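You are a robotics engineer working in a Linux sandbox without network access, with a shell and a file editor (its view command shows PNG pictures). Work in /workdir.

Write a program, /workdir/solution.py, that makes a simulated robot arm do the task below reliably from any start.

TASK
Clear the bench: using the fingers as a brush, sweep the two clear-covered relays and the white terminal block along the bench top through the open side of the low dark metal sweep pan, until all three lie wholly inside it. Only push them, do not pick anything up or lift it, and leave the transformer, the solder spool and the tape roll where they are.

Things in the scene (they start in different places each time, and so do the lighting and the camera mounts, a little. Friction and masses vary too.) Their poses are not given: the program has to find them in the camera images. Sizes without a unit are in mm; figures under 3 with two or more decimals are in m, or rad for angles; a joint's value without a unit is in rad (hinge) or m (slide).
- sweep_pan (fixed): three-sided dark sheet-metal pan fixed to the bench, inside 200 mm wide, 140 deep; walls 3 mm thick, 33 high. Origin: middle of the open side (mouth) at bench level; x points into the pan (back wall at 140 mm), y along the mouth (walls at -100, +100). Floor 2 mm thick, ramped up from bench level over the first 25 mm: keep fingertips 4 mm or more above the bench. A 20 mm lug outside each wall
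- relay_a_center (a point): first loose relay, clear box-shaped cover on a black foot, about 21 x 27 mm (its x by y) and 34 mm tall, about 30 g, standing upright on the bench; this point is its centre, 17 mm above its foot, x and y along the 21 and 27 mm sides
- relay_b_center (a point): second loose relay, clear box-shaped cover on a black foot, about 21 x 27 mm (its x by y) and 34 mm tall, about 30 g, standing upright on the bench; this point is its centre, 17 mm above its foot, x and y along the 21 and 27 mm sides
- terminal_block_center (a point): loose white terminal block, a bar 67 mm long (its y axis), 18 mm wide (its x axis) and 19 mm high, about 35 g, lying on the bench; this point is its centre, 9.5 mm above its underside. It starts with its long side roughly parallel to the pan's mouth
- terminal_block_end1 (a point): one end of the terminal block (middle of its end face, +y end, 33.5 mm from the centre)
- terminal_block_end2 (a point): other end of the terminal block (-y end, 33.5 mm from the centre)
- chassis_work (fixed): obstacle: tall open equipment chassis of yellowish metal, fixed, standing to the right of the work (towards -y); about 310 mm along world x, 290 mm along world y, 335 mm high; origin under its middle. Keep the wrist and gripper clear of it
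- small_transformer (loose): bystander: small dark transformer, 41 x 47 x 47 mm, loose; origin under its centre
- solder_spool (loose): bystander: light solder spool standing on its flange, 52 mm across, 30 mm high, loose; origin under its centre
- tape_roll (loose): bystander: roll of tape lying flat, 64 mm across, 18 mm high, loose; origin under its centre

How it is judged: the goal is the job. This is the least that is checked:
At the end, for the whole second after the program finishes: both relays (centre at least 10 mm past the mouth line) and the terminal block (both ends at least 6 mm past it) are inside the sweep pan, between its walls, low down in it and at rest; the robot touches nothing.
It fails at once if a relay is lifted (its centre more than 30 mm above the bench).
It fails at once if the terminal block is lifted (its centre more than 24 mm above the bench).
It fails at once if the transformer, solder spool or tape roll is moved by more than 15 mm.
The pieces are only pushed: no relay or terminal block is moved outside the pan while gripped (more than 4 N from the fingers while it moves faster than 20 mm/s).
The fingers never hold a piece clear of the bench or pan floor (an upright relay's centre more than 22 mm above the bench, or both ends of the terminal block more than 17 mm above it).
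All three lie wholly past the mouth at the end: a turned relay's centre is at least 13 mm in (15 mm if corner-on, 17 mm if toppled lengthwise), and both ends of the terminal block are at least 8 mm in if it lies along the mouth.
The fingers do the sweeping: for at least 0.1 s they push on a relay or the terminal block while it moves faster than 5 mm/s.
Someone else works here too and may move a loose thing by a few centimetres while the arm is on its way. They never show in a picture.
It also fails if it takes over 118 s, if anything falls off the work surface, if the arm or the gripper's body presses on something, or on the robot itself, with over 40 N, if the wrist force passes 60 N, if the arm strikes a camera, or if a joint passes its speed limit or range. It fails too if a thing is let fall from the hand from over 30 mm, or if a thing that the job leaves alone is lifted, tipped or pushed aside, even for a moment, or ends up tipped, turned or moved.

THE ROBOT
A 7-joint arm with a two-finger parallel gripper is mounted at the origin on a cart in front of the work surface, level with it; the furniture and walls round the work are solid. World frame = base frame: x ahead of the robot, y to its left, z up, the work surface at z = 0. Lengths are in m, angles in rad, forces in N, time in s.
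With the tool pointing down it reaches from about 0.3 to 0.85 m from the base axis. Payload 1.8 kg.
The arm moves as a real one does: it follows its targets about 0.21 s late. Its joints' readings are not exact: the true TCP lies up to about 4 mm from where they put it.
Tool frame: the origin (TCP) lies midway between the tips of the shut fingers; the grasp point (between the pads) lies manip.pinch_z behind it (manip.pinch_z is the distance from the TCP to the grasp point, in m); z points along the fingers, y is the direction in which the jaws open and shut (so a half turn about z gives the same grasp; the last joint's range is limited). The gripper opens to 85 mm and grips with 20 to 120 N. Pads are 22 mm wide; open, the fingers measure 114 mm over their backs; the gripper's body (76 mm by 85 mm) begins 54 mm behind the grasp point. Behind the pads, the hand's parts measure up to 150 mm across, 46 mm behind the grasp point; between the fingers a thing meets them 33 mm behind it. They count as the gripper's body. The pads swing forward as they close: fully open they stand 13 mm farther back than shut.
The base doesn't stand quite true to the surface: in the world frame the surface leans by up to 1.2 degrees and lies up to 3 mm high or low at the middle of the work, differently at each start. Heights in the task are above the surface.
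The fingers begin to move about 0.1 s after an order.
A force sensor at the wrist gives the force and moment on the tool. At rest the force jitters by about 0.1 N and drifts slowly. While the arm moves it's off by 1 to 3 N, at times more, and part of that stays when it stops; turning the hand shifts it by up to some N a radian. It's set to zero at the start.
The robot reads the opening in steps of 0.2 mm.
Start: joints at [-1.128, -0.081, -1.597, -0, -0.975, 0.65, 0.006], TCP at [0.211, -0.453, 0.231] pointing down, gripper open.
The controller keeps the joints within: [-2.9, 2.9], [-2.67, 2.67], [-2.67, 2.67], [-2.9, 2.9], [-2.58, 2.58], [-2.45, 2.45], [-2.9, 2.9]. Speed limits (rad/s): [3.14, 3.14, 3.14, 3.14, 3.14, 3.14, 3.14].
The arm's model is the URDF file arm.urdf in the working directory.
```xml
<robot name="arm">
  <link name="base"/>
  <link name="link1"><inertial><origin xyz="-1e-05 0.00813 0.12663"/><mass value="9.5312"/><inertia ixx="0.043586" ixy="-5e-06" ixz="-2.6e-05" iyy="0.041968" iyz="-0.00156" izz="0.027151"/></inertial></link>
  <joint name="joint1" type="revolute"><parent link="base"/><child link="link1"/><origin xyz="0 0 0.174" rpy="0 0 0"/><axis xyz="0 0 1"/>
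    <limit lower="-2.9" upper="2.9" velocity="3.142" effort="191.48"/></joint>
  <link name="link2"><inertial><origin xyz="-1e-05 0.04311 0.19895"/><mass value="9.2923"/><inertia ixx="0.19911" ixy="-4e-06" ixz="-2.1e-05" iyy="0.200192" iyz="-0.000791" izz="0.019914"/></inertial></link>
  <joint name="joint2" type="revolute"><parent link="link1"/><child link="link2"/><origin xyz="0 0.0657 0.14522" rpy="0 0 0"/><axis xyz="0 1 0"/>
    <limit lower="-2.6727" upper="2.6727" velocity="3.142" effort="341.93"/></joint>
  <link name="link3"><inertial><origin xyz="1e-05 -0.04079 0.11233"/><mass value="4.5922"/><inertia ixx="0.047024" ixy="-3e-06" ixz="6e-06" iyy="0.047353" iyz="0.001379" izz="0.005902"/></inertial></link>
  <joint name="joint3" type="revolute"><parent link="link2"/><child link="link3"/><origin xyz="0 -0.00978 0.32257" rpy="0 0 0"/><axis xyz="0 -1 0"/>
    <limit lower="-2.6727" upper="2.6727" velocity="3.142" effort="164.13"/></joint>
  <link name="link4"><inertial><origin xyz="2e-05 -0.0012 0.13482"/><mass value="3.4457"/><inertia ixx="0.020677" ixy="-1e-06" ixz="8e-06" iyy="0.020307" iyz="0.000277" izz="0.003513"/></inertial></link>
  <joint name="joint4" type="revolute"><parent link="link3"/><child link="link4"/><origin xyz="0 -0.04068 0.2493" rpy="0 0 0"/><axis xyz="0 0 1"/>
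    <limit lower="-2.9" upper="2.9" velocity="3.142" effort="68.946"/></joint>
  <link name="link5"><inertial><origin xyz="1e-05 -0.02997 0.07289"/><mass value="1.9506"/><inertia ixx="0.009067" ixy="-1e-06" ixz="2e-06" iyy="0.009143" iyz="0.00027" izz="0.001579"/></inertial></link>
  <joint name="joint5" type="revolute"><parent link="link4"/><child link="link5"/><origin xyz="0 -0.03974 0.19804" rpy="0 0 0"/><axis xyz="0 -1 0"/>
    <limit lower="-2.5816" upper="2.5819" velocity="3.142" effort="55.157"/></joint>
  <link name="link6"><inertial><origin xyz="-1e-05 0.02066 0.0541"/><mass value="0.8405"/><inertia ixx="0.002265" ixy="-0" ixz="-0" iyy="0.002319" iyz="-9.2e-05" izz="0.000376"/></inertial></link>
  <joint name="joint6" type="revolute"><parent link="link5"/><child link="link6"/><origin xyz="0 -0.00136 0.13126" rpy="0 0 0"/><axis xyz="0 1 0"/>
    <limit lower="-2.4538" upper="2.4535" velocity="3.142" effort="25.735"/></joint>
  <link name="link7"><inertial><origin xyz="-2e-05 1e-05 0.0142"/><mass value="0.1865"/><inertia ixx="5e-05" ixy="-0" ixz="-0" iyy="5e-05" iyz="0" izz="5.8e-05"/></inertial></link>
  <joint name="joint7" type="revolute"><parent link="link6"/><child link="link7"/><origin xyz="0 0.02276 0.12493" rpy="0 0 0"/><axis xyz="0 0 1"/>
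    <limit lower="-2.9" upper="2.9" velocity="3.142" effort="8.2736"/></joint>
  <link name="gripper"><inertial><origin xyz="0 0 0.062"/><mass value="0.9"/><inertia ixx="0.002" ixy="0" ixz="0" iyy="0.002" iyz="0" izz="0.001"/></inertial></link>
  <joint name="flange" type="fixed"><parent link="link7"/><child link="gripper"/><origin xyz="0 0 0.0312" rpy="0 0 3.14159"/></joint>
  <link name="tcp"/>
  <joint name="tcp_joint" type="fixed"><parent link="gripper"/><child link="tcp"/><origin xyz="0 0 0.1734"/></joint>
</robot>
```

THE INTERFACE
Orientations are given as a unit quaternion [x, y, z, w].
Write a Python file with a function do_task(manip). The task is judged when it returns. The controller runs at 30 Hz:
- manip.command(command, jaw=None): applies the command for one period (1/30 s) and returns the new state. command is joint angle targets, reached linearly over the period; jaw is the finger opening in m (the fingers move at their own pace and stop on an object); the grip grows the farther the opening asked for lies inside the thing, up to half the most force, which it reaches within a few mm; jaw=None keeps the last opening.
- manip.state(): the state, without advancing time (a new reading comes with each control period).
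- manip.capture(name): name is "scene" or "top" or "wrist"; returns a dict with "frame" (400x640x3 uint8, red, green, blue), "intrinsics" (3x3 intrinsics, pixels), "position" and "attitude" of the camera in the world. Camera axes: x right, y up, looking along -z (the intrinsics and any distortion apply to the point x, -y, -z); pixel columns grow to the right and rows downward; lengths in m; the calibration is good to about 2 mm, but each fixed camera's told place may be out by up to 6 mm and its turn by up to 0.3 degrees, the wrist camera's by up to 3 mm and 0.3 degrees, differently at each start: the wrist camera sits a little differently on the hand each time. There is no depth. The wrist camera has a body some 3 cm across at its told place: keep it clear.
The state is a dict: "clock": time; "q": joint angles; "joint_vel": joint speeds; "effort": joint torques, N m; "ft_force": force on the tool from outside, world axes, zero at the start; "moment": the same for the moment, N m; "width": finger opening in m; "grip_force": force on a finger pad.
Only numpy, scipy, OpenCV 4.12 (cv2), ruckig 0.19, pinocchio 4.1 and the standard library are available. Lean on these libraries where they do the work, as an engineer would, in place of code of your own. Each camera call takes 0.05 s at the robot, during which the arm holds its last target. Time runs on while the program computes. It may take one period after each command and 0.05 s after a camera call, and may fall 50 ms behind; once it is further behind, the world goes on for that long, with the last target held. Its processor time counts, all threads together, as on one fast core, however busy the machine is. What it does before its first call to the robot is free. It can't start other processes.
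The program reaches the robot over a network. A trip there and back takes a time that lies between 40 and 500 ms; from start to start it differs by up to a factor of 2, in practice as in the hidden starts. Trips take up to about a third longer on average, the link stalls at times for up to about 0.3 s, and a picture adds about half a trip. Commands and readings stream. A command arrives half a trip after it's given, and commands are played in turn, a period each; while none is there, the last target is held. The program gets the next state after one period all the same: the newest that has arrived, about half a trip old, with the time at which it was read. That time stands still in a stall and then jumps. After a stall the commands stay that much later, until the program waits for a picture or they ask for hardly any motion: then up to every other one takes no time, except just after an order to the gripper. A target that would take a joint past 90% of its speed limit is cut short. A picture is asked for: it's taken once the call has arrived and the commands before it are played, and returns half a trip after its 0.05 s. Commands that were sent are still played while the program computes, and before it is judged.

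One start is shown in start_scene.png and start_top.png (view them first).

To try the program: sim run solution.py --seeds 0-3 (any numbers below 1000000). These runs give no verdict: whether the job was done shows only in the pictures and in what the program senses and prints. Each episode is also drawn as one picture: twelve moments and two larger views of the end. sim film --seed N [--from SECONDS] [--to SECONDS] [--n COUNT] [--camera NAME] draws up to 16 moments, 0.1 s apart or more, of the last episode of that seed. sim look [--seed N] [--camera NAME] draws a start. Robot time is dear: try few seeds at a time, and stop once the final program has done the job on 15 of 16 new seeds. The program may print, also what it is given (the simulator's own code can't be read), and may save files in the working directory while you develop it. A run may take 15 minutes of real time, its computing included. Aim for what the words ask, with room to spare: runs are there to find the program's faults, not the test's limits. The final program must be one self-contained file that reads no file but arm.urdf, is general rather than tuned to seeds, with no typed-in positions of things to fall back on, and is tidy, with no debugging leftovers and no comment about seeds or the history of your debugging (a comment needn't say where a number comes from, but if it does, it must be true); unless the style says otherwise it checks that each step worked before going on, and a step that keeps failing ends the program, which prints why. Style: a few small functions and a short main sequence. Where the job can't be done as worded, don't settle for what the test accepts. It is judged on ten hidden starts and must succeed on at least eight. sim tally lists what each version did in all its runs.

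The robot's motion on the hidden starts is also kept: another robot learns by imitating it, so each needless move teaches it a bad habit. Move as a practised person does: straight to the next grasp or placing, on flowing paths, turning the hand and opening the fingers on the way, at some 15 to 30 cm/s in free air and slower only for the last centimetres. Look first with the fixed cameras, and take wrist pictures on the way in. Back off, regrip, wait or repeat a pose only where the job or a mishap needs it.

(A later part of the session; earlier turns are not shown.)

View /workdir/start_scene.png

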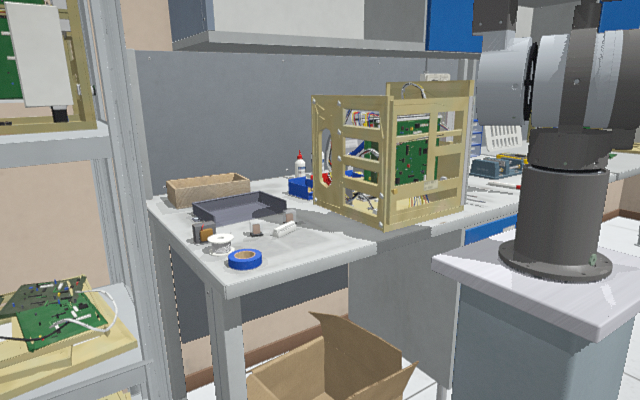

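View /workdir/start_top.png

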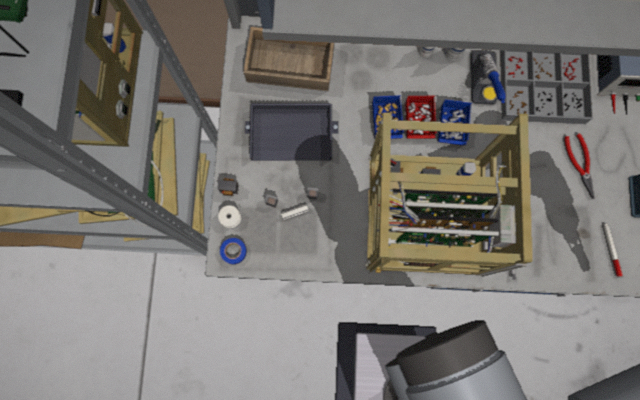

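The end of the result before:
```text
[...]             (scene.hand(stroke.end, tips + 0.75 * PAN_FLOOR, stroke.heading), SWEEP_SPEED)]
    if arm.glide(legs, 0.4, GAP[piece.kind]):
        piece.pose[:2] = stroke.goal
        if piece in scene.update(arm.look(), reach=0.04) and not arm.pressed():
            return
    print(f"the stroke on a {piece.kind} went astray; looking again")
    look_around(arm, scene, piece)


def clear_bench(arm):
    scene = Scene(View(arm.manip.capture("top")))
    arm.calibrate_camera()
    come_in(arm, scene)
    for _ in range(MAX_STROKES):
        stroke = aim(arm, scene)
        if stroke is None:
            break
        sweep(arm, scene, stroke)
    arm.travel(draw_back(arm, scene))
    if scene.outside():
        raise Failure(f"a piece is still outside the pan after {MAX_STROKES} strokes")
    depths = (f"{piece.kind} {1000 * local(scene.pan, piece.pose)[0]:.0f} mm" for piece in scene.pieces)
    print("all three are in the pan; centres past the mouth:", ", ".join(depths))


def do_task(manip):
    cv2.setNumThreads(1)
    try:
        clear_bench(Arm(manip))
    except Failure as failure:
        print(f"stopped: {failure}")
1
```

```bash
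cd /workdir && cat -n solution.py
```

```text
     1	"""Sweep two relays and a terminal block into the pan, one brush stroke each.
     2	
     3	The top camera gives the layout, and a wrist picture on the way in fixes the pan and the
     4	bench's height. A wrist picture above each piece aims its stroke; another at the end of
     5	the stroke checks that the piece is in.
     6	Poses of things are (x, y, z, yaw) in the world frame, in m and rad.
     7	"""
     8	from dataclasses import dataclass
     9	from itertools import permutations
    10	
    11	import cv2
    12	import numpy as np
    13	import pinocchio as pin
    14	from scipy.ndimage import map_coordinates
    15	from scipy.optimize import least_squares
    16	from scipy.spatial.transform import Rotation
    17	
    18	RATE = 30
    19	
    20	# Sizes of things
    21	PAN_HALF, PAN_DEPTH, PAN_FLOOR, PAN_RAMP = 0.100, 0.140, 0.002, 0.025
    22	RIM_WIDTH, RIM_HEIGHT = 0.0043, 0.031
    23	RELAY_RADIUS, RELAY_HALF, COIL_HEIGHT = 0.017, 0.012, 0.018
    24	BLOCK_WIDTH, BLOCK_LENGTH = 0.018, 0.067
    25	SCREW_PITCH, SCREW_ROW, SCREW_HEIGHT = BLOCK_LENGTH / 8, 0.0073, 0.0115
    26	CHASSIS_WIDTH, CHASSIS_HEIGHT = 0.290, 0.335
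    27	MAX_RISE = 0.006  # more than the bench can rise or fall between the pieces and the pan
    28	
    29	# Sizes of the hand
    30	PAD_HALF, PAD_THICK, FINGER_THICK, OPEN_SETBACK = 0.011, 0.007, 0.0145, 0.013
    31	WRIST_HEIGHT, WRIST_REACH = 0.33, 0.135  # the wrist above the TCP, and the room it needs sideways
    32	
    33	# The strokes
    34	GAP = {"relay": 0.014, "block": 0.026}  # two spaced fingers keep a piece from slipping aside
    35	TIP_HEIGHT = {"relay": 0.009, "block": 0.005}  # on the block's shoulder, about 10 mm up, the tips would jam
    36	CLEAR_HEIGHT, HOVER_HEIGHT, OVERVIEW_HEIGHT = 0.052, 0.060, 0.21
    37	STANDOFF = 0.010     # between fingers and piece as they come down
    38	SWEEP_DEPTH = 0.034  # of a piece's rear edge past the mouth at the end of a stroke
    39	SAFE_DEPTH = 0.008   # the least that counts as inside
    40	AIR_SPEED, NEAR_SPEED, DOWN_SPEED, SWEEP_SPEED = 0.28, 0.22, 0.13, 0.11
    41	FORCE_LIMIT = 10.0
    42	MAX_STROKES = 8
    43	
    44	
    45	class Failure(Exception):
    46	    """A step that did not work and cannot be put right."""
    47	
    48	
    49	# ---------------------------------------------------------------- geometry
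    50	
    51	def place(pose, points):
    52	    """Points given in a thing's own frame, in the world; pose may be a stack of poses."""
    53	    x, y, z, yaw = np.moveaxis(np.asarray(pose)[..., None, :], -1, 0)
    54	    a, b, c = np.atleast_2d(points).T
    55	    cos, sin = np.cos(yaw), np.sin(yaw)
    56	    return np.stack([x + cos * a - sin * b, y + sin * a + cos * b, z + c], axis=-1)
    57	
    58	
    59	def local(pose, points):
    60	    """The x and y of world points in a thing's own frame."""
    61	    cos, sin = np.cos(pose[3]), np.sin(pose[3])
    62	    return (np.asarray(points)[..., :2] - pose[:2]) @ np.array([[cos, -sin], [sin, cos]])
    63	
    64	
    65	def circle(radius):
    66	    turn = np.linspace(0, 2 * np.pi, 24, endpoint=False)
    67	    return radius * np.column_stack([np.cos(turn), np.sin(turn), 0 * turn])
    68	
    69	
    70	def polyline(*corners, count=14):
    71	    return np.vstack([np.linspace(a, b, count) for a, b in zip(corners, corners[1:])])
    72	
    73	
    74	def clear_of(discs, margin):
    75	    """A test for points that lie at least margin outside all of the discs (x, y, radius)."""
    76	    x, y, radius = np.reshape(discs, (-1, 3)).T
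    77	    return lambda points: np.all(np.hypot(points[..., :1] - x, points[..., 1:2] - y) > radius + margin, axis=-1)
    78	
    79	
    80	@dataclass(eq=False)
    81	class Piece:
    82	    kind: str
    83	    pose: np.ndarray
    84	
    85	    def outline(self):
    86	        if self.kind == "relay":
    87	            return place(self.pose, circle(RELAY_RADIUS))
    88	        x, y = BLOCK_WIDTH / 2, BLOCK_LENGTH / 2
    89	        return place(self.pose, polyline((x, y, 0), (x, -y, 0), (-x, -y, 0), (-x, y, 0), (x, y, 0)))
    90	
    91	
    92	# ---------------------------------------------------------------- matching shapes to pictures
    93	
    94	class View:
    95	    """One picture with its camera."""
    96	
    97	    def __init__(self, shot, shift=0.0):
    98	        self.rgb = shot["frame"].astype(np.float32)
    99	        self.shade = np.log(self.rgb.mean(axis=2) + 10)
   100	        self.centre = np.asarray(shot["position"]) + shift
   101	        axes = Rotation.from_quat(shot["attitude"]).as_matrix() @ np.diag([1, -1, -1])
   102	        self.matrix = np.asarray(shot["intrinsics"]) @ axes.T
   103	        pixels = self.rgb[::4, ::4].reshape(-1, 3)
   104	        peak = pixels.max(axis=1)
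   105	        self.white = np.median(pixels[(peak >= np.median(peak)) & (np.ptp(pixels, axis=1) < 0.15 * peak)], axis=0)
   106	
   107	    def project(self, points):
   108	        pixels = (points - self.centre) @ self.matrix.T
   109	        return pixels[..., :2] / pixels[..., 2:]
   110	
   111	    def shows(self, point):
   112	        """Whether a point is well inside a wrist picture and ahead of the fingers."""
   113	        column, row = self.project(point)
   114	        return 20 < column < self.rgb.shape[1] - 20 and 15 < row < 0.6 * self.rgb.shape[0]
   115	
   116	    def colours(self):
   117	        """Shares of red, green and blue, balanced so that the pale surfaces are grey."""
   118	        rgb = self.rgb * (self.white.mean() / self.white)
   119	        return cv2.split(rgb / (rgb.sum(axis=2, keepdims=True) + 30))
   120	
   121	    def plan(self, image, centre, half, step):
   122	        """The image redrawn as a map of the level plane round centre, and each cell's world point."""
   123	        xs, ys = (c + np.arange(-h, h, step) for c, h in zip(centre, half))
   124	        cells = np.dstack(np.meshgrid(xs, ys, [centre[2]]))
   125	        return cv2.remap(image, self.project(cells).astype(np.float32), None, cv2.INTER_LINEAR), cells
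   126	
   127	    def match(self, image, pattern, size, centre, half, step, yaws=(0.0,), allowed=None):
   128	        """The pose on the level plane round centre where pattern(x, y) best fits the image, and its correlation."""
   129	        n = int(size / step)
   130	        grid = np.dstack(np.meshgrid(*[np.arange(-n, n + 1) * step] * 2))
   131	        plan, cells = self.plan(image, centre, np.add(half, size), step)
   132	        cells = cells[n:-n, n:-n]
   133	        turned = [pattern(*np.moveaxis(local([0, 0, 0, yaw], grid), -1, 0)).astype(np.float32) for yaw in yaws]
   134	        scores = np.array([cv2.matchTemplate(plan, template, cv2.TM_CCOEFF_NORMED) for template in turned])
   135	        mean, square = (cv2.blur(p, grid.shape[:2])[n:-n, n:-n] for p in (plan, plan ** 2))
   136	        variance = (square - mean ** 2).clip(0)
   137	        scores *= np.sqrt(variance / (variance + 0.05 ** 2))  # marks down faint stains
   138	        if allowed:
   139	            scores *= allowed(cells)
   140	        turn, row, column = np.unravel_index(scores.argmax(), scores.shape)
   141	        return np.r_[cells[row, column], yaws[turn]], scores.max()
   142	
   143	    def fit_edges(self, edges, pose, span, counts, upward=0.0):
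   144	        """The pose within span that lays the edges best on the picture, and their mean contrast.
   145	
   146	        An edge is a row of points and a short step towards its lighter side. The span is tried at
   147	        counts values along each axis, then more finely; upward is a bonus per metre of height.
   148	        """
   149	        light, dark = (np.vstack([points + sign * np.array(step) for points, step in edges]) for sign in (1, -1))
   150	        span, counts = np.array(span), np.array(counts)
   151	        for _ in range(3):
   152	            axes = [np.linspace(-s, s, count) for s, count in zip(span, counts)]
   153	            poses = pose + np.stack(np.meshgrid(*axes), axis=-1).reshape(-1, 4)
   154	            a, b = (map_coordinates(self.shade, self.project(place(poses, side)).T[::-1], order=1, cval=np.nan)
   155	                    for side in (light, dark))
   156	            contrast = np.nan_to_num(np.tanh((a - b) / 0.35)).mean(axis=0)
   157	            best = np.argmax(contrast + upward * poses[:, 2])
   158	            pose, span, counts = poses[best], 2 * span / (counts - 1).clip(1), counts.clip(1, 5)
   159	        return pose, contrast[best]
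   160	
   161	
   162	def bar(width, length):
   163	    return lambda x, y: (np.abs(x) < width / 2) & (np.abs(y) < length / 2)
   164	
   165	
   166	def ring(inner, outer):
   167	    return lambda x, y: (np.hypot(x, y) >= inner) & (np.hypot(x, y) < outer)
   168	
   169	
   170	# ---------------------------------------------------------------- finding things
   171	
   172	def find_pan(top):
   173	    darkness = -np.log(top.rgb[..., 0] + 10)
   174	    middle, score = top.match(darkness, bar(PAN_DEPTH + 0.012, 2 * PAN_HALF + 0.012), 0.125,
   175	                              (0.6, 0.0, 0.015), (0.25, 0.55), 0.005, np.radians(range(-24, 25, 4)))
   176	    if score < 0.5:
   177	        raise Failure("the pan is not in the top picture")
   178	    x, y, z, d = PAN_DEPTH + RIM_WIDTH, PAN_HALF + RIM_WIDTH, RIM_HEIGHT, 0.003
   179	    edges = [(polyline((0, -y, 0), (0, y, 0), count=30), (-d, 0, 0)),
   180	             (polyline((x, -y, z), (x, y, z), count=20), (d, 0, 0)),
   181	             (polyline((0, y, z), (x, y, z), count=20), (0, d, 0)),
   182	             (polyline((0, -y, z), (x, -y, z), count=20), (0, -d, 0))]
   183	    guess = np.r_[place(middle, (-x / 2, 0, 0))[0, :2], 0.0, middle[3]]
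   184	    return top.fit_edges(edges, guess, (0.014, 0.014, 0, 0.08), (11, 11, 1, 11))[0]
   185	
   186	
   187	def refine_pan(view, pan):
   188	    """The pan's pose from a wrist picture; its apparent width gives the height of the bench."""
   189	    d, reach, inset = 0.0007, 0.065, 0.0007  # the dark walls' edges show a little inside the true ones
   190	
   191	    def on_rim(y, count):
   192	        return polyline((0.004, y, RIM_HEIGHT), (reach, y, RIM_HEIGHT), count=count)
   193	
   194	    mouth = [(polyline((0, -0.09, 0), (0, 0.09, 0), count=40), (-d, 0, 0))]
   195	    walls = []
   196	    for side in (-1, 1):
   197	        foot, rim = side * (PAN_HALF - inset), side * (PAN_HALF + RIM_WIDTH - inset)
   198	        front = side * (PAN_HALF + 0.0025)
   199	        walls += [(on_rim(rim, 30), (0, side * d, 0)),
   200	                  (on_rim(rim - side * 0.005, 20), (0, side * d, 0)),       # the rolled rim's inner edge
   201	                  (on_rim(rim + side * 0.005, 15), (0, -side * 0.002, 0)),  # and no further edge beyond it
   202	                  (polyline((0, front, 0.003), (0, front, 0.028), count=12), (-d, side * d / 2, 0)),
   203	                  (polyline((0.002, foot, 0), (PAN_RAMP, foot, PAN_FLOOR), (reach, foot, PAN_FLOOR), count=10),
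   204	                   (0, -side * d, 0))]
   205	    pan, _ = view.fit_edges(mouth, pan, (0.018, 0, 0, 0.03), (51, 1, 1, 21))
   206	    # Shadows along the walls can only make the pan look narrower, and so lower, than it is.
   207	    pan, _ = view.fit_edges(walls, pan, (0, 0.020, 0.009, 0), (1, 85, 21, 1), upward=4.0)
   208	    pan, contrast = view.fit_edges(mouth + walls, pan, (0.001, 0.0006, 0.001, 0.005), (5, 3, 3, 3))
   209	    if contrast < 0.25:
   210	        raise Failure("the pan's edges do not show in the wrist picture")
   211	    return pan
   212	
   213	
   214	def find_chassis_side(top, pan):
   215	    """World y of the chassis's side that faces the work."""
   216	    red, green, blue = top.colours()
   217	    yellow = ((green - blue > 0.06) & (red - green < 0.06)).astype(np.float32)
   218	    plan, cells = top.plan(yellow, pan[:3] - (0.1, 0.35, 0), (0.2, 0.25), 0.002)
   219	    rows = np.flatnonzero((plan > 0.5).sum(axis=1) * 0.002 > 0.08)
   220	    if not len(rows):
   221	        raise Failure("the chassis is not in the top picture")
   222	    return cells[rows[-1], 0, 1]
   223	
   224	
   225	def find_bystanders(top, around):
   226	    """Tape roll, transformer and spool, as discs (x, y, radius) on the bench."""
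   227	    red, _, blue = top.colours()
   228	    winding = cv2.dilate((red - blue).clip(0.1, 0.16), np.ones((11, 11), np.uint8))
   229	    hole = cv2.morphologyEx(top.shade, cv2.MORPH_BLACKHAT, np.ones((7, 7), np.uint8))
   230	    models = [("tape roll", blue - red, ring(0.019, 0.033), 0.039, 0.018, 0.032),
   231	              ("transformer", 10 * winding - top.shade, ring(0, 0.025), 0.036, 0.030, 0.030),
   232	              ("spool", hole, ring(0, 0.0055), 0.020, 0.030, 0.026)]
   233	    found = []
   234	    for name, image, pattern, size, z, radius in models:
   235	        pose, score = top.match(image, pattern, size, np.r_[around[:2], z], (0.16, 0.22), 0.002,
   236	                                allowed=clear_of(found, 0.015))
   237	        if score < 0.5:
   238	            raise Failure(f"the {name} is not in the top picture")
   239	        found.append((*pose[:2], radius))
   240	    return np.array(found)
   241	
   242	
   243	def find_relays(view, around, allowed):
   244	    """Relays, by the copper coil that shows through the cover."""
   245	    red, green, blue = view.colours()
   246	    copper = np.where(green - blue > 1.2 * (red - green), 0, red - green).astype(np.float32)
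   247	    plan, cells = view.plan(np.dstack([copper, red - blue]), around + (0, 0, COIL_HEIGHT), (0.17, 0.2), 0.001)
   248	    mask = cv2.GaussianBlur(plan[..., 0], None, 1.0) > 0.024
   249	    _, labels, stats, centroids = cv2.connectedComponentsWithStats(mask.astype(np.uint8))
   250	    blobs = []
   251	    for label in np.flatnonzero((stats[:, 4] > 90) & (stats[:, 2:4].max(axis=1) < 45)):
   252	        point, area = cells[0, 0, :2] + centroids[label] * 0.001, stats[label, 4]
   253	        muted = np.median(plan[labels == label, 1]) < 0.15  # the cover pales the copper; bare windings are vivid
   254	        if muted and allowed(point):
   255	            blobs.append((area, Piece("relay", np.r_[point, around[2], 0.0])))
   256	    return [piece for _, piece in sorted(blobs, key=lambda blob: -blob[0])[:2]]
   257	
   258	
   259	def find_block_from_afar(top, around, allowed):
   260	    """The terminal block, as a bright bar."""
   261	    bright = cv2.morphologyEx(top.shade, cv2.MORPH_TOPHAT, np.ones((15, 15), np.uint8)).clip(0, 0.3)
   262	    pose, score = top.match(bright, bar(0.015, BLOCK_LENGTH), 0.04, around + (0, 0, 0.016), (0.12, 0.15), 0.002,
   263	                            np.radians(range(-48, 49, 4)), allowed)
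   264	    return [Piece("block", np.r_[pose[:2], around[2], pose[3]])] if score > 0.35 else []
   265	
   266	
   267	def find_block(view, around, allowed):
   268	    """The terminal block in a wrist picture: brighter than both its flanks, with rows of dark screws."""
< truncated lines 269-390 >
...relays), ("block", find_block):
   391	            found = [new for new in find(view, around, self.may_hold_piece)
   392	                     if view.shows(new.pose[:3] + (0, 0, COIL_HEIGHT))]
   393	            known = [piece for piece in self.pieces if piece.kind == kind]
   394	            pairs = min((list(zip(olds, news)) for olds in permutations(known) for news in permutations(found)),
   395	                        key=lambda pairs: sum(moved(*pair) for pair in pairs))
   396	            for old, new in pairs:
   397	                found.remove(new)
   398	                if moved(old, new) < reach:
   399	                    old.pose = new.pose
   400	                    seen.append(old)
   401	            self.pieces += found
   402	            seen += found
   403	        for piece in self.outside():
   404	            if piece.kind == "block" and piece in seen:
   405	                self.level(height_under_block(view, piece.pose))
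   406	        return seen
   407	
   408	    def level(self, height):
   409	        """Take in a height measured at the block; it outweighs the farther look at the pan if they clash."""
   410	        if height is not None:
   411	            self.bench = height
   412	            if abs(height - self.pan[2]) > MAX_RISE:
   413	                self.pan[2] = height
   414	
   415	    def hand(self, xy, height, yaw):
   416	        """A hand pose (x, y, z, yaw, lean); low beside the chassis the wrist leans away from it."""
   417	        lean = np.clip((self.chassis_side + WRIST_REACH - xy[1]) / WRIST_HEIGHT, 0, 0.2)
   418	        lean *= height < 0.1
   419	        return np.array([xy[0], xy[1], self.pan[2] + height, yaw, lean])
   420	
   421	
   422	# ---------------------------------------------------------------- choosing a stroke
   423	
   424	@dataclass
   425	class Stroke:
   426	    piece: Piece
   427	    start: np.ndarray  # of the TCP
   428	    end: np.ndarray
   429	    goal: np.ndarray   # of the piece
   430	    heading: float
   431	    cost: float
   432	
   433	
   434	def home_lanes(scene):
   435	    """Where across the pan each piece should end up: side by side, in their present order."""
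   436	    order = sorted(scene.pieces, key=lambda piece: local(scene.pan, piece.pose)[1])
   437	    widths = np.array([0.076 if piece.kind == "block" else 0.046 for piece in order])
   438	    return dict(zip(order, np.cumsum(widths) - widths / 2 - widths.sum() / 2))
   439	
   440	
   441	def best_stroke(scene, piece, others, home):
   442	    """Of the straight strokes that take a piece into the pan, the one with the most room."""
   443	    half_depth, half_width = (RELAY_HALF, RELAY_RADIUS) if piece.kind == "relay" else (BLOCK_WIDTH / 2, BLOCK_LENGTH / 2)
   444	    lane = np.linspace(-0.07, 0.07, 29)
   445	    x, y = local(scene.pan, piece.pose)
   446	    slant = np.arctan2(lane - y, max(SWEEP_DEPTH + half_depth - x, 0.02))
   447	    depth = np.maximum(SWEEP_DEPTH + half_depth + half_width * np.abs(np.sin(slant)), x + 0.02)
   448	    goal = place(scene.pan, np.column_stack([depth, lane, 0 * lane]))[:, :2]
   449	    way = goal - piece.pose[:2]
   450	    length, heading = np.linalg.norm(way, axis=1), np.arctan2(way[:, 1], way[:, 0])
   451	    along, across = way / length[:, None], way[:, ::-1] * (-1, 1) / length[:, None]
   452	
   453	    def offsets(points):
   454	        points = points[:, :2] - piece.pose[:2]
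   455	        return points @ along.T, np.abs(points @ across.T)
   456	
   457	    def distance(points, back, front, half):
   458	        """Signed distance from a box on each stroke's line to the nearest of the points."""
   459	        ahead, aside = offsets(points)
   460	        over = np.stack([np.maximum(back - ahead, ahead - front), aside - half])
   461	        return (np.linalg.norm(over.clip(0), axis=0) + over.max(axis=0).clip(None, 0)).min(axis=0)
   462	
   463	    def room(points, half):
   464	        return np.minimum(distance(points, start - PAD_HALF, end + PAD_HALF, half),
   465	                          distance(points, 0, length + half_depth, half_width))
   466	
   467	    def squeeze(clearance, wanted):
   468	        return (1 - clearance / wanted).clip(0)
   469	
   470	    brush = GAP[piece.kind] / 2 + FINGER_THICK
   471	    ahead, aside = offsets(piece.outline())
   472	    start = np.where(aside < brush, ahead, 0).min(axis=0) - STANDOFF - PAD_HALF
   473	    end = length - half_depth - PAD_HALF
   474	    bystanders = room(np.vstack([circle(radius) + (x, y, 0) for x, y, radius in scene.bystanders]), brush)
   475	    walls = room(place(scene.pan, polyline((0, PAN_HALF, 0), (PAN_DEPTH, PAN_HALF, 0),
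   476	                                           (PAN_DEPTH, -PAN_HALF, 0), (0, -PAN_HALF, 0), count=30)), brush)
   477	    cost = 0.5 * np.abs(slant) + 6 * np.abs(lane - home)
   478	    cost += 4 * squeeze(bystanders, 0.025) ** 2 + 6 * squeeze(walls, 0.016) ** 2
   479	    for other in others:
   480	        half = brush - (0.004 if other.kind == "block" else 0)  # the fingers are slimmer low down
   481	        cost += 2 * squeeze(distance(other.outline(), start - PAD_HALF, start + PAD_HALF, half), 0.005) ** 2
   482	        cost += 0.25 * squeeze(room(other.outline(), half), 0.004)
   483	    cost[np.minimum(bystanders, walls) < 0] = np.inf
   484	    i = cost.argmin()
   485	    return Stroke(piece, piece.pose[:2] + start[i] * along[i], piece.pose[:2] + end[i] * along[i],
   486	                  goal[i], heading[i], cost[i])
   487	
   488	
   489	def choose_stroke(scene, hand):
   490	    """The first stroke of the best order to sweep in, with a liking for one that starts near the hand."""
   491	    homes, plans = home_lanes(scene), []
   492	    for order in permutations(scene.outside()):
   493	        layout, strokes = {piece: piece for piece in scene.pieces}, []
   494	        for piece in order:
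   495	            del layout[piece]
   496	            strokes.append(best_stroke(scene, piece, layout.values(), homes[piece]))
   497	            layout[piece] = Piece(piece.kind, np.r_[strokes[-1].goal, 0, strokes[-1].heading])
   498	        cost = sum(stroke.cost for stroke in strokes) + 4 * np.linalg.norm(strokes[0].start - hand[:2])
   499	        plans.append((cost, strokes[0]))
   500	    cost, stroke = min(plans, key=lambda plan: plan[0])
   501	    if np.isinf(cost):
   502	        raise Failure("a piece cannot be swept in without hitting a bystander or a wall of the pan")
   503	    return stroke
   504	
   505	
   506	# ---------------------------------------------------------------- the arm
   507	
   508	class Arm:
   509	    """Smooth Cartesian moves of the hand, and pictures from the camera on it."""
   510	
   511	    MOVING = [0, 1, 2, 3, 4, 6]  # the spare joint keeps its angle
   512	
   513	    def __init__(self, manip):
   514	        self.model = pin.buildModelFromUrdf("arm.urdf")
   515	        self.data = self.model.createData()
   516	        self.tcp = self.model.getFrameId("tcp")
   517	        self.manip = manip
   518	        self.q = np.array(manip.state()["q"])
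   519	        tool = self.tool(self.q)
   520	        self.pose = np.r_[tool.translation, np.arctan2(tool.rotation[1, 0], tool.rotation[0, 0]), 0.0]
   521	        self.mount = np.zeros(3)
   522	
   523	    def tool(self, q):
   524	        pin.framesForwardKinematics(self.model, self.data, np.asarray(q))
   525	        return self.data.oMf[self.tcp].copy()
   526	
   527	    def solve(self, pose):
   528	        """Joint angles for a hand pose close to the present one."""
   529	        wanted = Rotation.from_euler("xzx", [np.pi, pose[3], -pose[4]]).as_matrix()
   530	        q = self.q.copy()
   531	        for _ in range(3):
   532	            tool = self.tool(q)
   533	            error = np.r_[pose[:3] - tool.translation, pin.log3(wanted @ tool.rotation.T)]
   534	            jacobian = pin.computeFrameJacobian(self.model, self.data, q, self.tcp, pin.LOCAL_WORLD_ALIGNED)
   535	            q[self.MOVING] += np.linalg.lstsq(jacobian[:, self.MOVING], error, rcond=None)[0]
   536	        if np.abs(q - self.q).max() > 2.5 / RATE:
   537	            raise Failure("the arm cannot follow the path")
   538	        return q
   539	
   540	    def pressed(self):
   541	        return np.linalg.norm(self.manip.state()["ft_force"]) > FORCE_LIMIT
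   542	
   543	    def glide(self, legs, blend, jaw=None, guarded=True):
   544	        """Flow through (pose, speed) legs, rounded off over blend seconds; False if it met something."""
   545	        path = [self.pose]
   546	        for pose, speed in legs:
   547	            change = pose - path[-1]
   548	            duration = max(np.linalg.norm(change[:3]) / speed, np.abs(change[3:]).max() / 1.2)
   549	            path.extend(np.linspace(path[-1], pose, int(np.ceil(duration * RATE)) + 1)[1:])
   550	        window = np.hanning(int(blend * RATE) + 2)[1:-1]
   551	        path = np.pad(path, ((len(window) - 1,) * 2, (0, 0)), "edge")
   552	        path = np.column_stack([np.convolve(axis, window / window.sum(), "valid") for axis in path.T])
   553	        for tick, pose in enumerate(path):
   554	            self.q, self.pose = self.solve(pose), pose
   555	            self.manip.command(self.q, jaw if tick > 0.3 * RATE else None)  # the fingers wait to be clear
   556	            if guarded and self.pressed():
   557	                return False
   558	        return True
   559	
   560	    def travel(self, legs, blend=0.5, jaw=None):
   561	        if not self.glide(legs, blend, jaw):
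   562	            raise Failure("the hand met something in free air")
   563	
   564	    def look(self):
   565	        return View(self.manip.capture("wrist"), self.tool(self.q).rotation @ self.mount)
   566	
   567	    def calibrate_camera(self):
   568	        view, state = self.look(), self.manip.state()
   569	        self.mount = mount_error(view, self.tool(state["q"]), state["width"])
   570	
   571	
   572	# ---------------------------------------------------------------- the steps
   573	
   574	def draw_back(arm, scene):
   575	    """The leg that takes lowered fingers back from a piece and up; none if they are up already."""
   576	    if arm.pose[2] > scene.pan[2] + CLEAR_HEIGHT - 0.005:
   577	        return []
   578	    return [(scene.hand(place(arm.pose[:4], (-0.04, 0, 0))[0], CLEAR_HEIGHT, arm.pose[3]), NEAR_SPEED)]
   579	
   580	
   581	def come_in(arm, scene):
   582	    """Fly over the chassis, and look at the pan and the pieces on the way down to the first one."""
   583	    lane, yaw, gap = 0.0, scene.pan[3], None
   584	    if len(scene.pieces) == 3 and scene.outside():
   585	        stroke = choose_stroke(scene, place(scene.pan, (-0.13, -0.05, 0))[0])
   586	        lane, yaw, gap = local(scene.pan, stroke.start)[1].clip(-0.05, 0.05), stroke.heading, GAP[stroke.piece.kind]
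   587	    yaw = np.clip(yaw, scene.pan[3] - 0.15, scene.pan[3] + 0.15)
   588	    goal = scene.hand(place(scene.pan, (-0.12, lane, 0))[0], OVERVIEW_HEIGHT, yaw)
   589	    legs = []
   590	    for y in scene.chassis_side - CHASSIS_WIDTH - 0.12, scene.chassis_side + 0.11:
   591	        x, _, _, turn, _ = arm.pose + (goal - arm.pose) * min(1.0, (y - arm.pose[1]) / (goal[1] - arm.pose[1]))
   592	        legs.append((np.array([x, y, CHASSIS_HEIGHT + 0.055, turn, 0.0]), AIR_SPEED))
   593	    arm.travel(legs + [(goal, AIR_SPEED)], 0.9, gap)
   594	    scene.register(arm.look())
   595	    if len(scene.pieces) < 3:
   596	        look_around(arm, scene)
   597	
   598	
   599	def look_around(arm, scene, piece=None):
   600	    """Rise and look over bench and pan until all pieces are known and the given one is seen again."""
   601	    for back, height in (0.10, OVERVIEW_HEIGHT), (0.16, 0.13), (0.05, 0.13):
   602	        above = scene.hand(place(scene.pan, (-back, 0, 0))[0], height, scene.pan[3])
   603	        arm.glide(draw_back(arm, scene) + [(above, NEAR_SPEED)], 0.5, guarded=False)  # may start in contact
   604	        seen = scene.update(arm.look())
   605	        if len(scene.pieces) == 3 and (piece is None or piece in seen):
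   606	            return seen
   607	    raise Failure(f"a {piece.kind if piece else 'piece'} is nowhere to be seen")
   608	
   609	
   610	def aim(arm, scene):
   611	    """Move above the next piece and plan its stroke from a fresh picture; None if all are in."""
   612	    seen = []
   613	    for _ in range(5):
   614	        if not scene.outside():
   615	            return None
   616	        stroke = choose_stroke(scene, arm.pose)
   617	        if stroke.piece in seen:
   618	            return stroke
   619	        above = scene.hand(stroke.start, HOVER_HEIGHT, stroke.heading)
   620	        arm.travel(draw_back(arm, scene) + [(above, NEAR_SPEED)], jaw=GAP[stroke.piece.kind])
   621	        seen = scene.update(arm.look(), reach=0.07)
   622	        if stroke.piece not in seen:
   623	            seen = look_around(arm, scene, stroke.piece)
   624	    raise Failure("the next piece keeps going out of sight")
   625	
   626	
   627	def sweep(arm, scene, stroke):
   628	    """Come down behind the piece, brush it into the pan and see where it has got to."""
   629	    piece = stroke.piece
   630	    tips, rise = TIP_HEIGHT[piece.kind], scene.bench - scene.pan[2]
   631	    legs = [(scene.hand(stroke.start, CLEAR_HEIGHT - 0.004, stroke.heading), NEAR_SPEED),
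   632	            (scene.hand(stroke.start, tips + rise, stroke.heading), DOWN_SPEED),
   633	            (scene.hand(stroke.end, tips + 0.75 * PAN_FLOOR, stroke.heading), SWEEP_SPEED)]
   634	    if arm.glide(legs, 0.4, GAP[piece.kind]):
   635	        piece.pose[:2] = stroke.goal
   636	        if piece in scene.update(arm.look(), reach=0.04) and not arm.pressed():
   637	            return
   638	    print(f"the stroke on a {piece.kind} went astray; looking again")
   639	    look_around(arm, scene, piece)
   640	
   641	
   642	def clear_bench(arm):
   643	    scene = Scene(View(arm.manip.capture("top")))
   644	    arm.calibrate_camera()
   645	    come_in(arm, scene)
   646	    for _ in range(MAX_STROKES):
   647	        stroke = aim(arm, scene)
   648	        if stroke is None:
   649	            break
   650	        sweep(arm, scene, stroke)
   651	    arm.travel(draw_back(arm, scene))
   652	    if scene.outside():
   653	        raise Failure(f"a piece is still outside the pan after {MAX_STROKES} strokes")
   654	    depths = (f"{piece.kind} {1000 * local(scene.pan, piece.pose)[0]:.0f} mm" for piece in scene.pieces)
   655	    print("all three are in the pan; centres past the mouth:", ", ".join(depths))
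   656	
   657	
   658	def do_task(manip):
   659	    cv2.setNumThreads(1)
   660	    try:
   661	        clear_bench(Arm(manip))
   662	    except Failure as failure:
   663	        print(f"stopped: {failure}")
```

```bash
cd /workdir && sed -n 266,392p solution.py; cat wrap.txt
```

```text

def find_block(view, around, allowed):
    """The terminal block in a wrist picture: brighter than both its flanks, with rows of dark screws."""
    step, half = 0.0012, min(0.18, 0.75 * view.centre[2])
    grey = cv2.GaussianBlur(np.exp(view.shade), None, 0.8)
    filled = cv2.morphologyEx(grey, cv2.MORPH_CLOSE, np.ones((5, 5), np.uint8))
    spots = cv2.GaussianBlur(cv2.dilate(np.tanh((filled - grey) / (0.2 * filled + 10)), None), None, 0.8)
    maps, cells = view.plan(np.dstack([np.log(filled), spots]), around + (0, 0, SCREW_HEIGHT), (half, half), step)
    middle = (len(maps) - 1) / 2

    def shifted(image, x, y=0.0):
        return np.roll(image, (-round(y / step), -round(x / step)), axis=(0, 1))

    def lighter(shade, x, y, size):
        """How surely patches of a size are lighter than those an offset away, from -1 to 1."""
        return cv2.blur(np.tanh((shade - shifted(shade, x, y)) / 0.08), tuple(int(s / step) | 1 for s in size))

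    y = np.arange(-27, 28) * step
    comb = -np.cos(2 * np.pi * y / SCREW_PITCH)[:, None] * np.pi / len(y)
    best, best_score = None, 0.0
    for yaw in np.radians(range(-88, 90, 4)):
        turn = cv2.getRotationMatrix2D((middle, middle), np.degrees(yaw), 1)
        shade, spots = cv2.split(cv2.warpAffine(maps, turn, maps.shape[:2]))
        flanks = [lighter(shade, x, 0, (0.003, BLOCK_LENGTH)) for x in (-0.014, 0.014)]
        end = lighter(shade, 0, 0.008, (0.008, 0.002))
        ends = shifted(end, 0, BLOCK_LENGTH / 2 - 0.004) - shifted(end, 0, -BLOCK_LENGTH / 2 - 0.004)
        outline = 0.3 * np.minimum(*flanks) + 0.2 * sum(flanks) + 0.15 * ends
        row = cv2.filter2D(spots, -1, comb)
        screws = (shifted(row, -SCREW_ROW) + shifted(row, SCREW_ROW)) / 2
        _, score, _, at = cv2.minMaxLoc(np.sqrt(outline.clip(0) * screws.clip(0)))
        point = cells[0, 0, :2] + step * cv2.invertAffineTransform(turn) @ (*at, 1)
        if score > best_score and allowed(point):
            best, best_score = np.r_[point, around[2], yaw], score
    if best_score < 0.32 or np.linalg.norm(best[:2] - view.centre[:2]) > 0.52 * view.centre[2]:
        return []  # seen too obliquely, the screws are easily miscounted
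    return [Piece("block", best)]


def height_under_block(view, pose):
    """World z of the bench under the block, by the apparent pitch of its screws; None if they are unclear."""
    grey = cv2.GaussianBlur(np.exp(view.shade), None, 0.5)
    filled = cv2.morphologyEx(grey, cv2.MORPH_CLOSE, np.ones((5, 5), np.uint8))
    dark = cv2.GaussianBlur((1 - grey / filled) ** 2, None, 1.0)
    patch = np.stack(np.meshgrid(*[np.linspace(-0.0024, 0.0024, 25)] * 2, [0]), axis=-1).reshape(-1, 3)
    nominal = np.array([(x, (i - 3.5) * SCREW_PITCH, SCREW_HEIGHT) for x in (-SCREW_ROW, SCREW_ROW) for i in range(8)])
    screws = nominal.copy()
    for _ in range(4):
        pixels = view.project(place(pose, (screws[:, None] + patch).reshape(-1, 3)))
        mass = map_coordinates(dark, pixels.T[::-1], order=1).reshape(len(screws), -1) ** 2
        mass = mass * np.exp(-(patch ** 2).sum(axis=1) / 0.0013 ** 2) + 1e-12
        screws += mass @ patch / mass.sum(axis=1, keepdims=True)
    drift = screws[:, 0] - nominal[:, 0]
    in_row = np.abs(drift - np.median(drift)) < 0.001
    terms = np.column_stack([nominal[:, 1], nominal[:, 0] > 0, nominal[:, 0] < 0])
    fit = least_squares(lambda p: in_row * (terms @ p - screws[:, 1]), (1, 0, 0), loss="cauchy", f_scale=0.0002)
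    if view.centre[2] > 0.24 or np.sum(in_row & (np.abs(fit.fun) < 0.00025)) < 9:
        return None
    return pose[2] + (view.centre[2] - pose[2] - SCREW_HEIGHT) * (1 - 1 / fit.x[0])


def mount_error(view, tool, width):
    """Where the wrist camera really sits less its told place, in the tool frame.

    Found from where the tips of the open fingers show in its picture.
    """
    d, z, edges = 0.0004, -OPEN_SETBACK, []
    for side in (-1, 1):
        inner, outer = side * width / 2, side * (width / 2 + PAD_THICK)
        edges += [(polyline((-0.008, inner, z), (0.008, inner, z)), (0, -side * d, 0)),
                  (polyline((PAD_HALF, inner, z), (PAD_HALF, outer, z), count=7), (d, 0, 0))]
    edges = [(points @ tool.rotation.T, tool.rotation @ step) for points, step in edges]
    seen, contrast = view.fit_edges(edges, np.r_[tool.translation, 0], (0.007, 0.005, 0.005, 0), (21, 17, 13, 1))
    if contrast < 0.4:
        raise Failure("the fingertips do not show in the wrist picture")
    return tool.rotation.T @ (tool.translation - seen[:3])


class Scene:
    """The layout of the bench: surveyed from above, then kept up to date from the wrist."""

    def __init__(self, top):
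        self.pan = find_pan(top)
        self.bench = 0.0  # its height where the pieces lie; at the mouth it is the pan's z
        self.white = top.white
        self.chassis_side = find_chassis_side(top, self.pan)
        middle = place(self.pan, (-0.13, 0, 0))[0]
        self.bystanders = find_bystanders(top, middle)
        self.pieces = find_relays(top, middle, self.may_hold_piece)
        off_relays = clear_of([(*relay.pose[:2], RELAY_RADIUS) for relay in self.pieces], 0.015)
        self.pieces += find_block_from_afar(top, middle, lambda points: (
            self.may_hold_piece(points) & off_relays(points) & (local(self.pan, points)[..., 0] < -0.02)))

    def may_hold_piece(self, points):
        return (clear_of(self.bystanders, 0.008)(points) & (points[..., 1] > self.chassis_side + 0.02)
                & (local(self.pan, points)[..., 0] < PAN_DEPTH))

    def outside(self):
        """The pieces that do not yet lie well inside the pan."""
        def inside(piece):
            x, y = local(self.pan, piece.outline()).T
            return x.min() > SAFE_DEPTH and abs(y.mean()) < PAN_HALF
        return [piece for piece in self.pieces if not inside(piece)]

    def register(self, view):
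        """Fix the pan and pieces from the wrist; the rest moves by the shift that most of them share."""
        surveyed = {piece: piece.pose for piece in self.pieces}
        surveyed_pan, self.pan = self.pan, refine_pan(view, self.pan)
        self.bench = self.pan[2] - 0.001  # until it is measured, low is the safer side for the block
        self.white = view.white
        seen = self.update(view)
        shifts = [piece.pose - pose for piece, pose in surveyed.items() if piece in seen]
        shift = np.median(shifts + [self.pan - surveyed_pan], axis=0)[:2]
        self.bystanders[:, :2] += shift
        self.chassis_side += shift[1]
        for piece in set(surveyed) - set(seen):
            piece.pose[:2] += shift

    def update(self, view, reach=np.inf):
        """Take in a wrist picture; returns the pieces that it shows within reach of where they were."""
        def moved(old, new):
            return np.linalg.norm((old.pose - new.pose)[:2])

        view.white = self.white  # a close picture of the pan would tint its own balance
        seen, around = [], np.r_[view.centre[0] - 0.015, view.centre[1], self.pan[2]]
        for kind, find in ("relay", find_relays), ("block", find_block):
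            found = [new for new in find(view, around, self.may_hold_piece)
                     if view.shows(new.pose[:3] + (0, 0, COIL_HEIGHT))]


import pickle
_LOG=dict(pics=[],cmd=[],ev=[])
class _M:
    def __init__(s,m): s.m=m
    def state(s): return s.m.state()
    def capture(s,n):
        r=s.m.capture(n);_LOG['pics'].append(dict(r,name=n,s=s.m.state()));return r
    def command(s,q,jaw=None):
        r=s.m.command(q,jaw);_LOG['cmd'].append((q.copy(),jaw,r));return r
_up=Scene.update
def _update(s,view,reach=np.inf):
    r=_up(s,view,reach)
    _LOG['ev'].append(dict(i=len(_LOG['pics'])-1,centre=view.centre,pan=s.pan.copy(),by=s.bystanders.copy(),pieces=[(p.kind,p.pose.copy(),p in r) for p in s.pieces],bench=0))
    print(f"t={_LOG['pics'][-1]['s']['clock']:.1f}",' '.join(f"{p.kind[0]}{'*' if p in r else ' '}{np.round(local(s.pan,p.pose)*1e3).astype(int)}"+(f"z{s.bench*1e3:.1f} a{np.degrees(p.pose[3]-s.pan[3]):.0f}" if p.kind=='block' else '') for p in s.pieces))
    return r
Scene.update=_update
_rg=Scene.register
def _reg(s,sh):
    p=s.pan.copy();_rg(s,sh);print('pan',s.pan.round(4),'shift',np.round((s.pan-p)*1e3,1),'side',round(s.chassis_side,3))
Scene.register=_reg
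_sw=sweep
def sweep(arm,scene,k):
    print('  sweep',k.piece.kind,'to',np.round(local(scene.pan,k.goal)*1e3),'head',round(np.degrees(k.heading)),'cost',round(k.cost,2),'from hand',np.round((k.start-arm.pose[:2])*1e3),'lean',round(np.degrees(arm.pose[4]),1),'mount',np.round(arm.mount*1e3,1));_sw(arm,scene,k)
_do=do_task
def do_task(m):
    _do(_M(m))
    k=int(_LOG['pics'][0]['position'][0]*1e4);print('log',k)
    pickle.dump(_LOG,open(f'd/r{k}.pkl','wb'))
```

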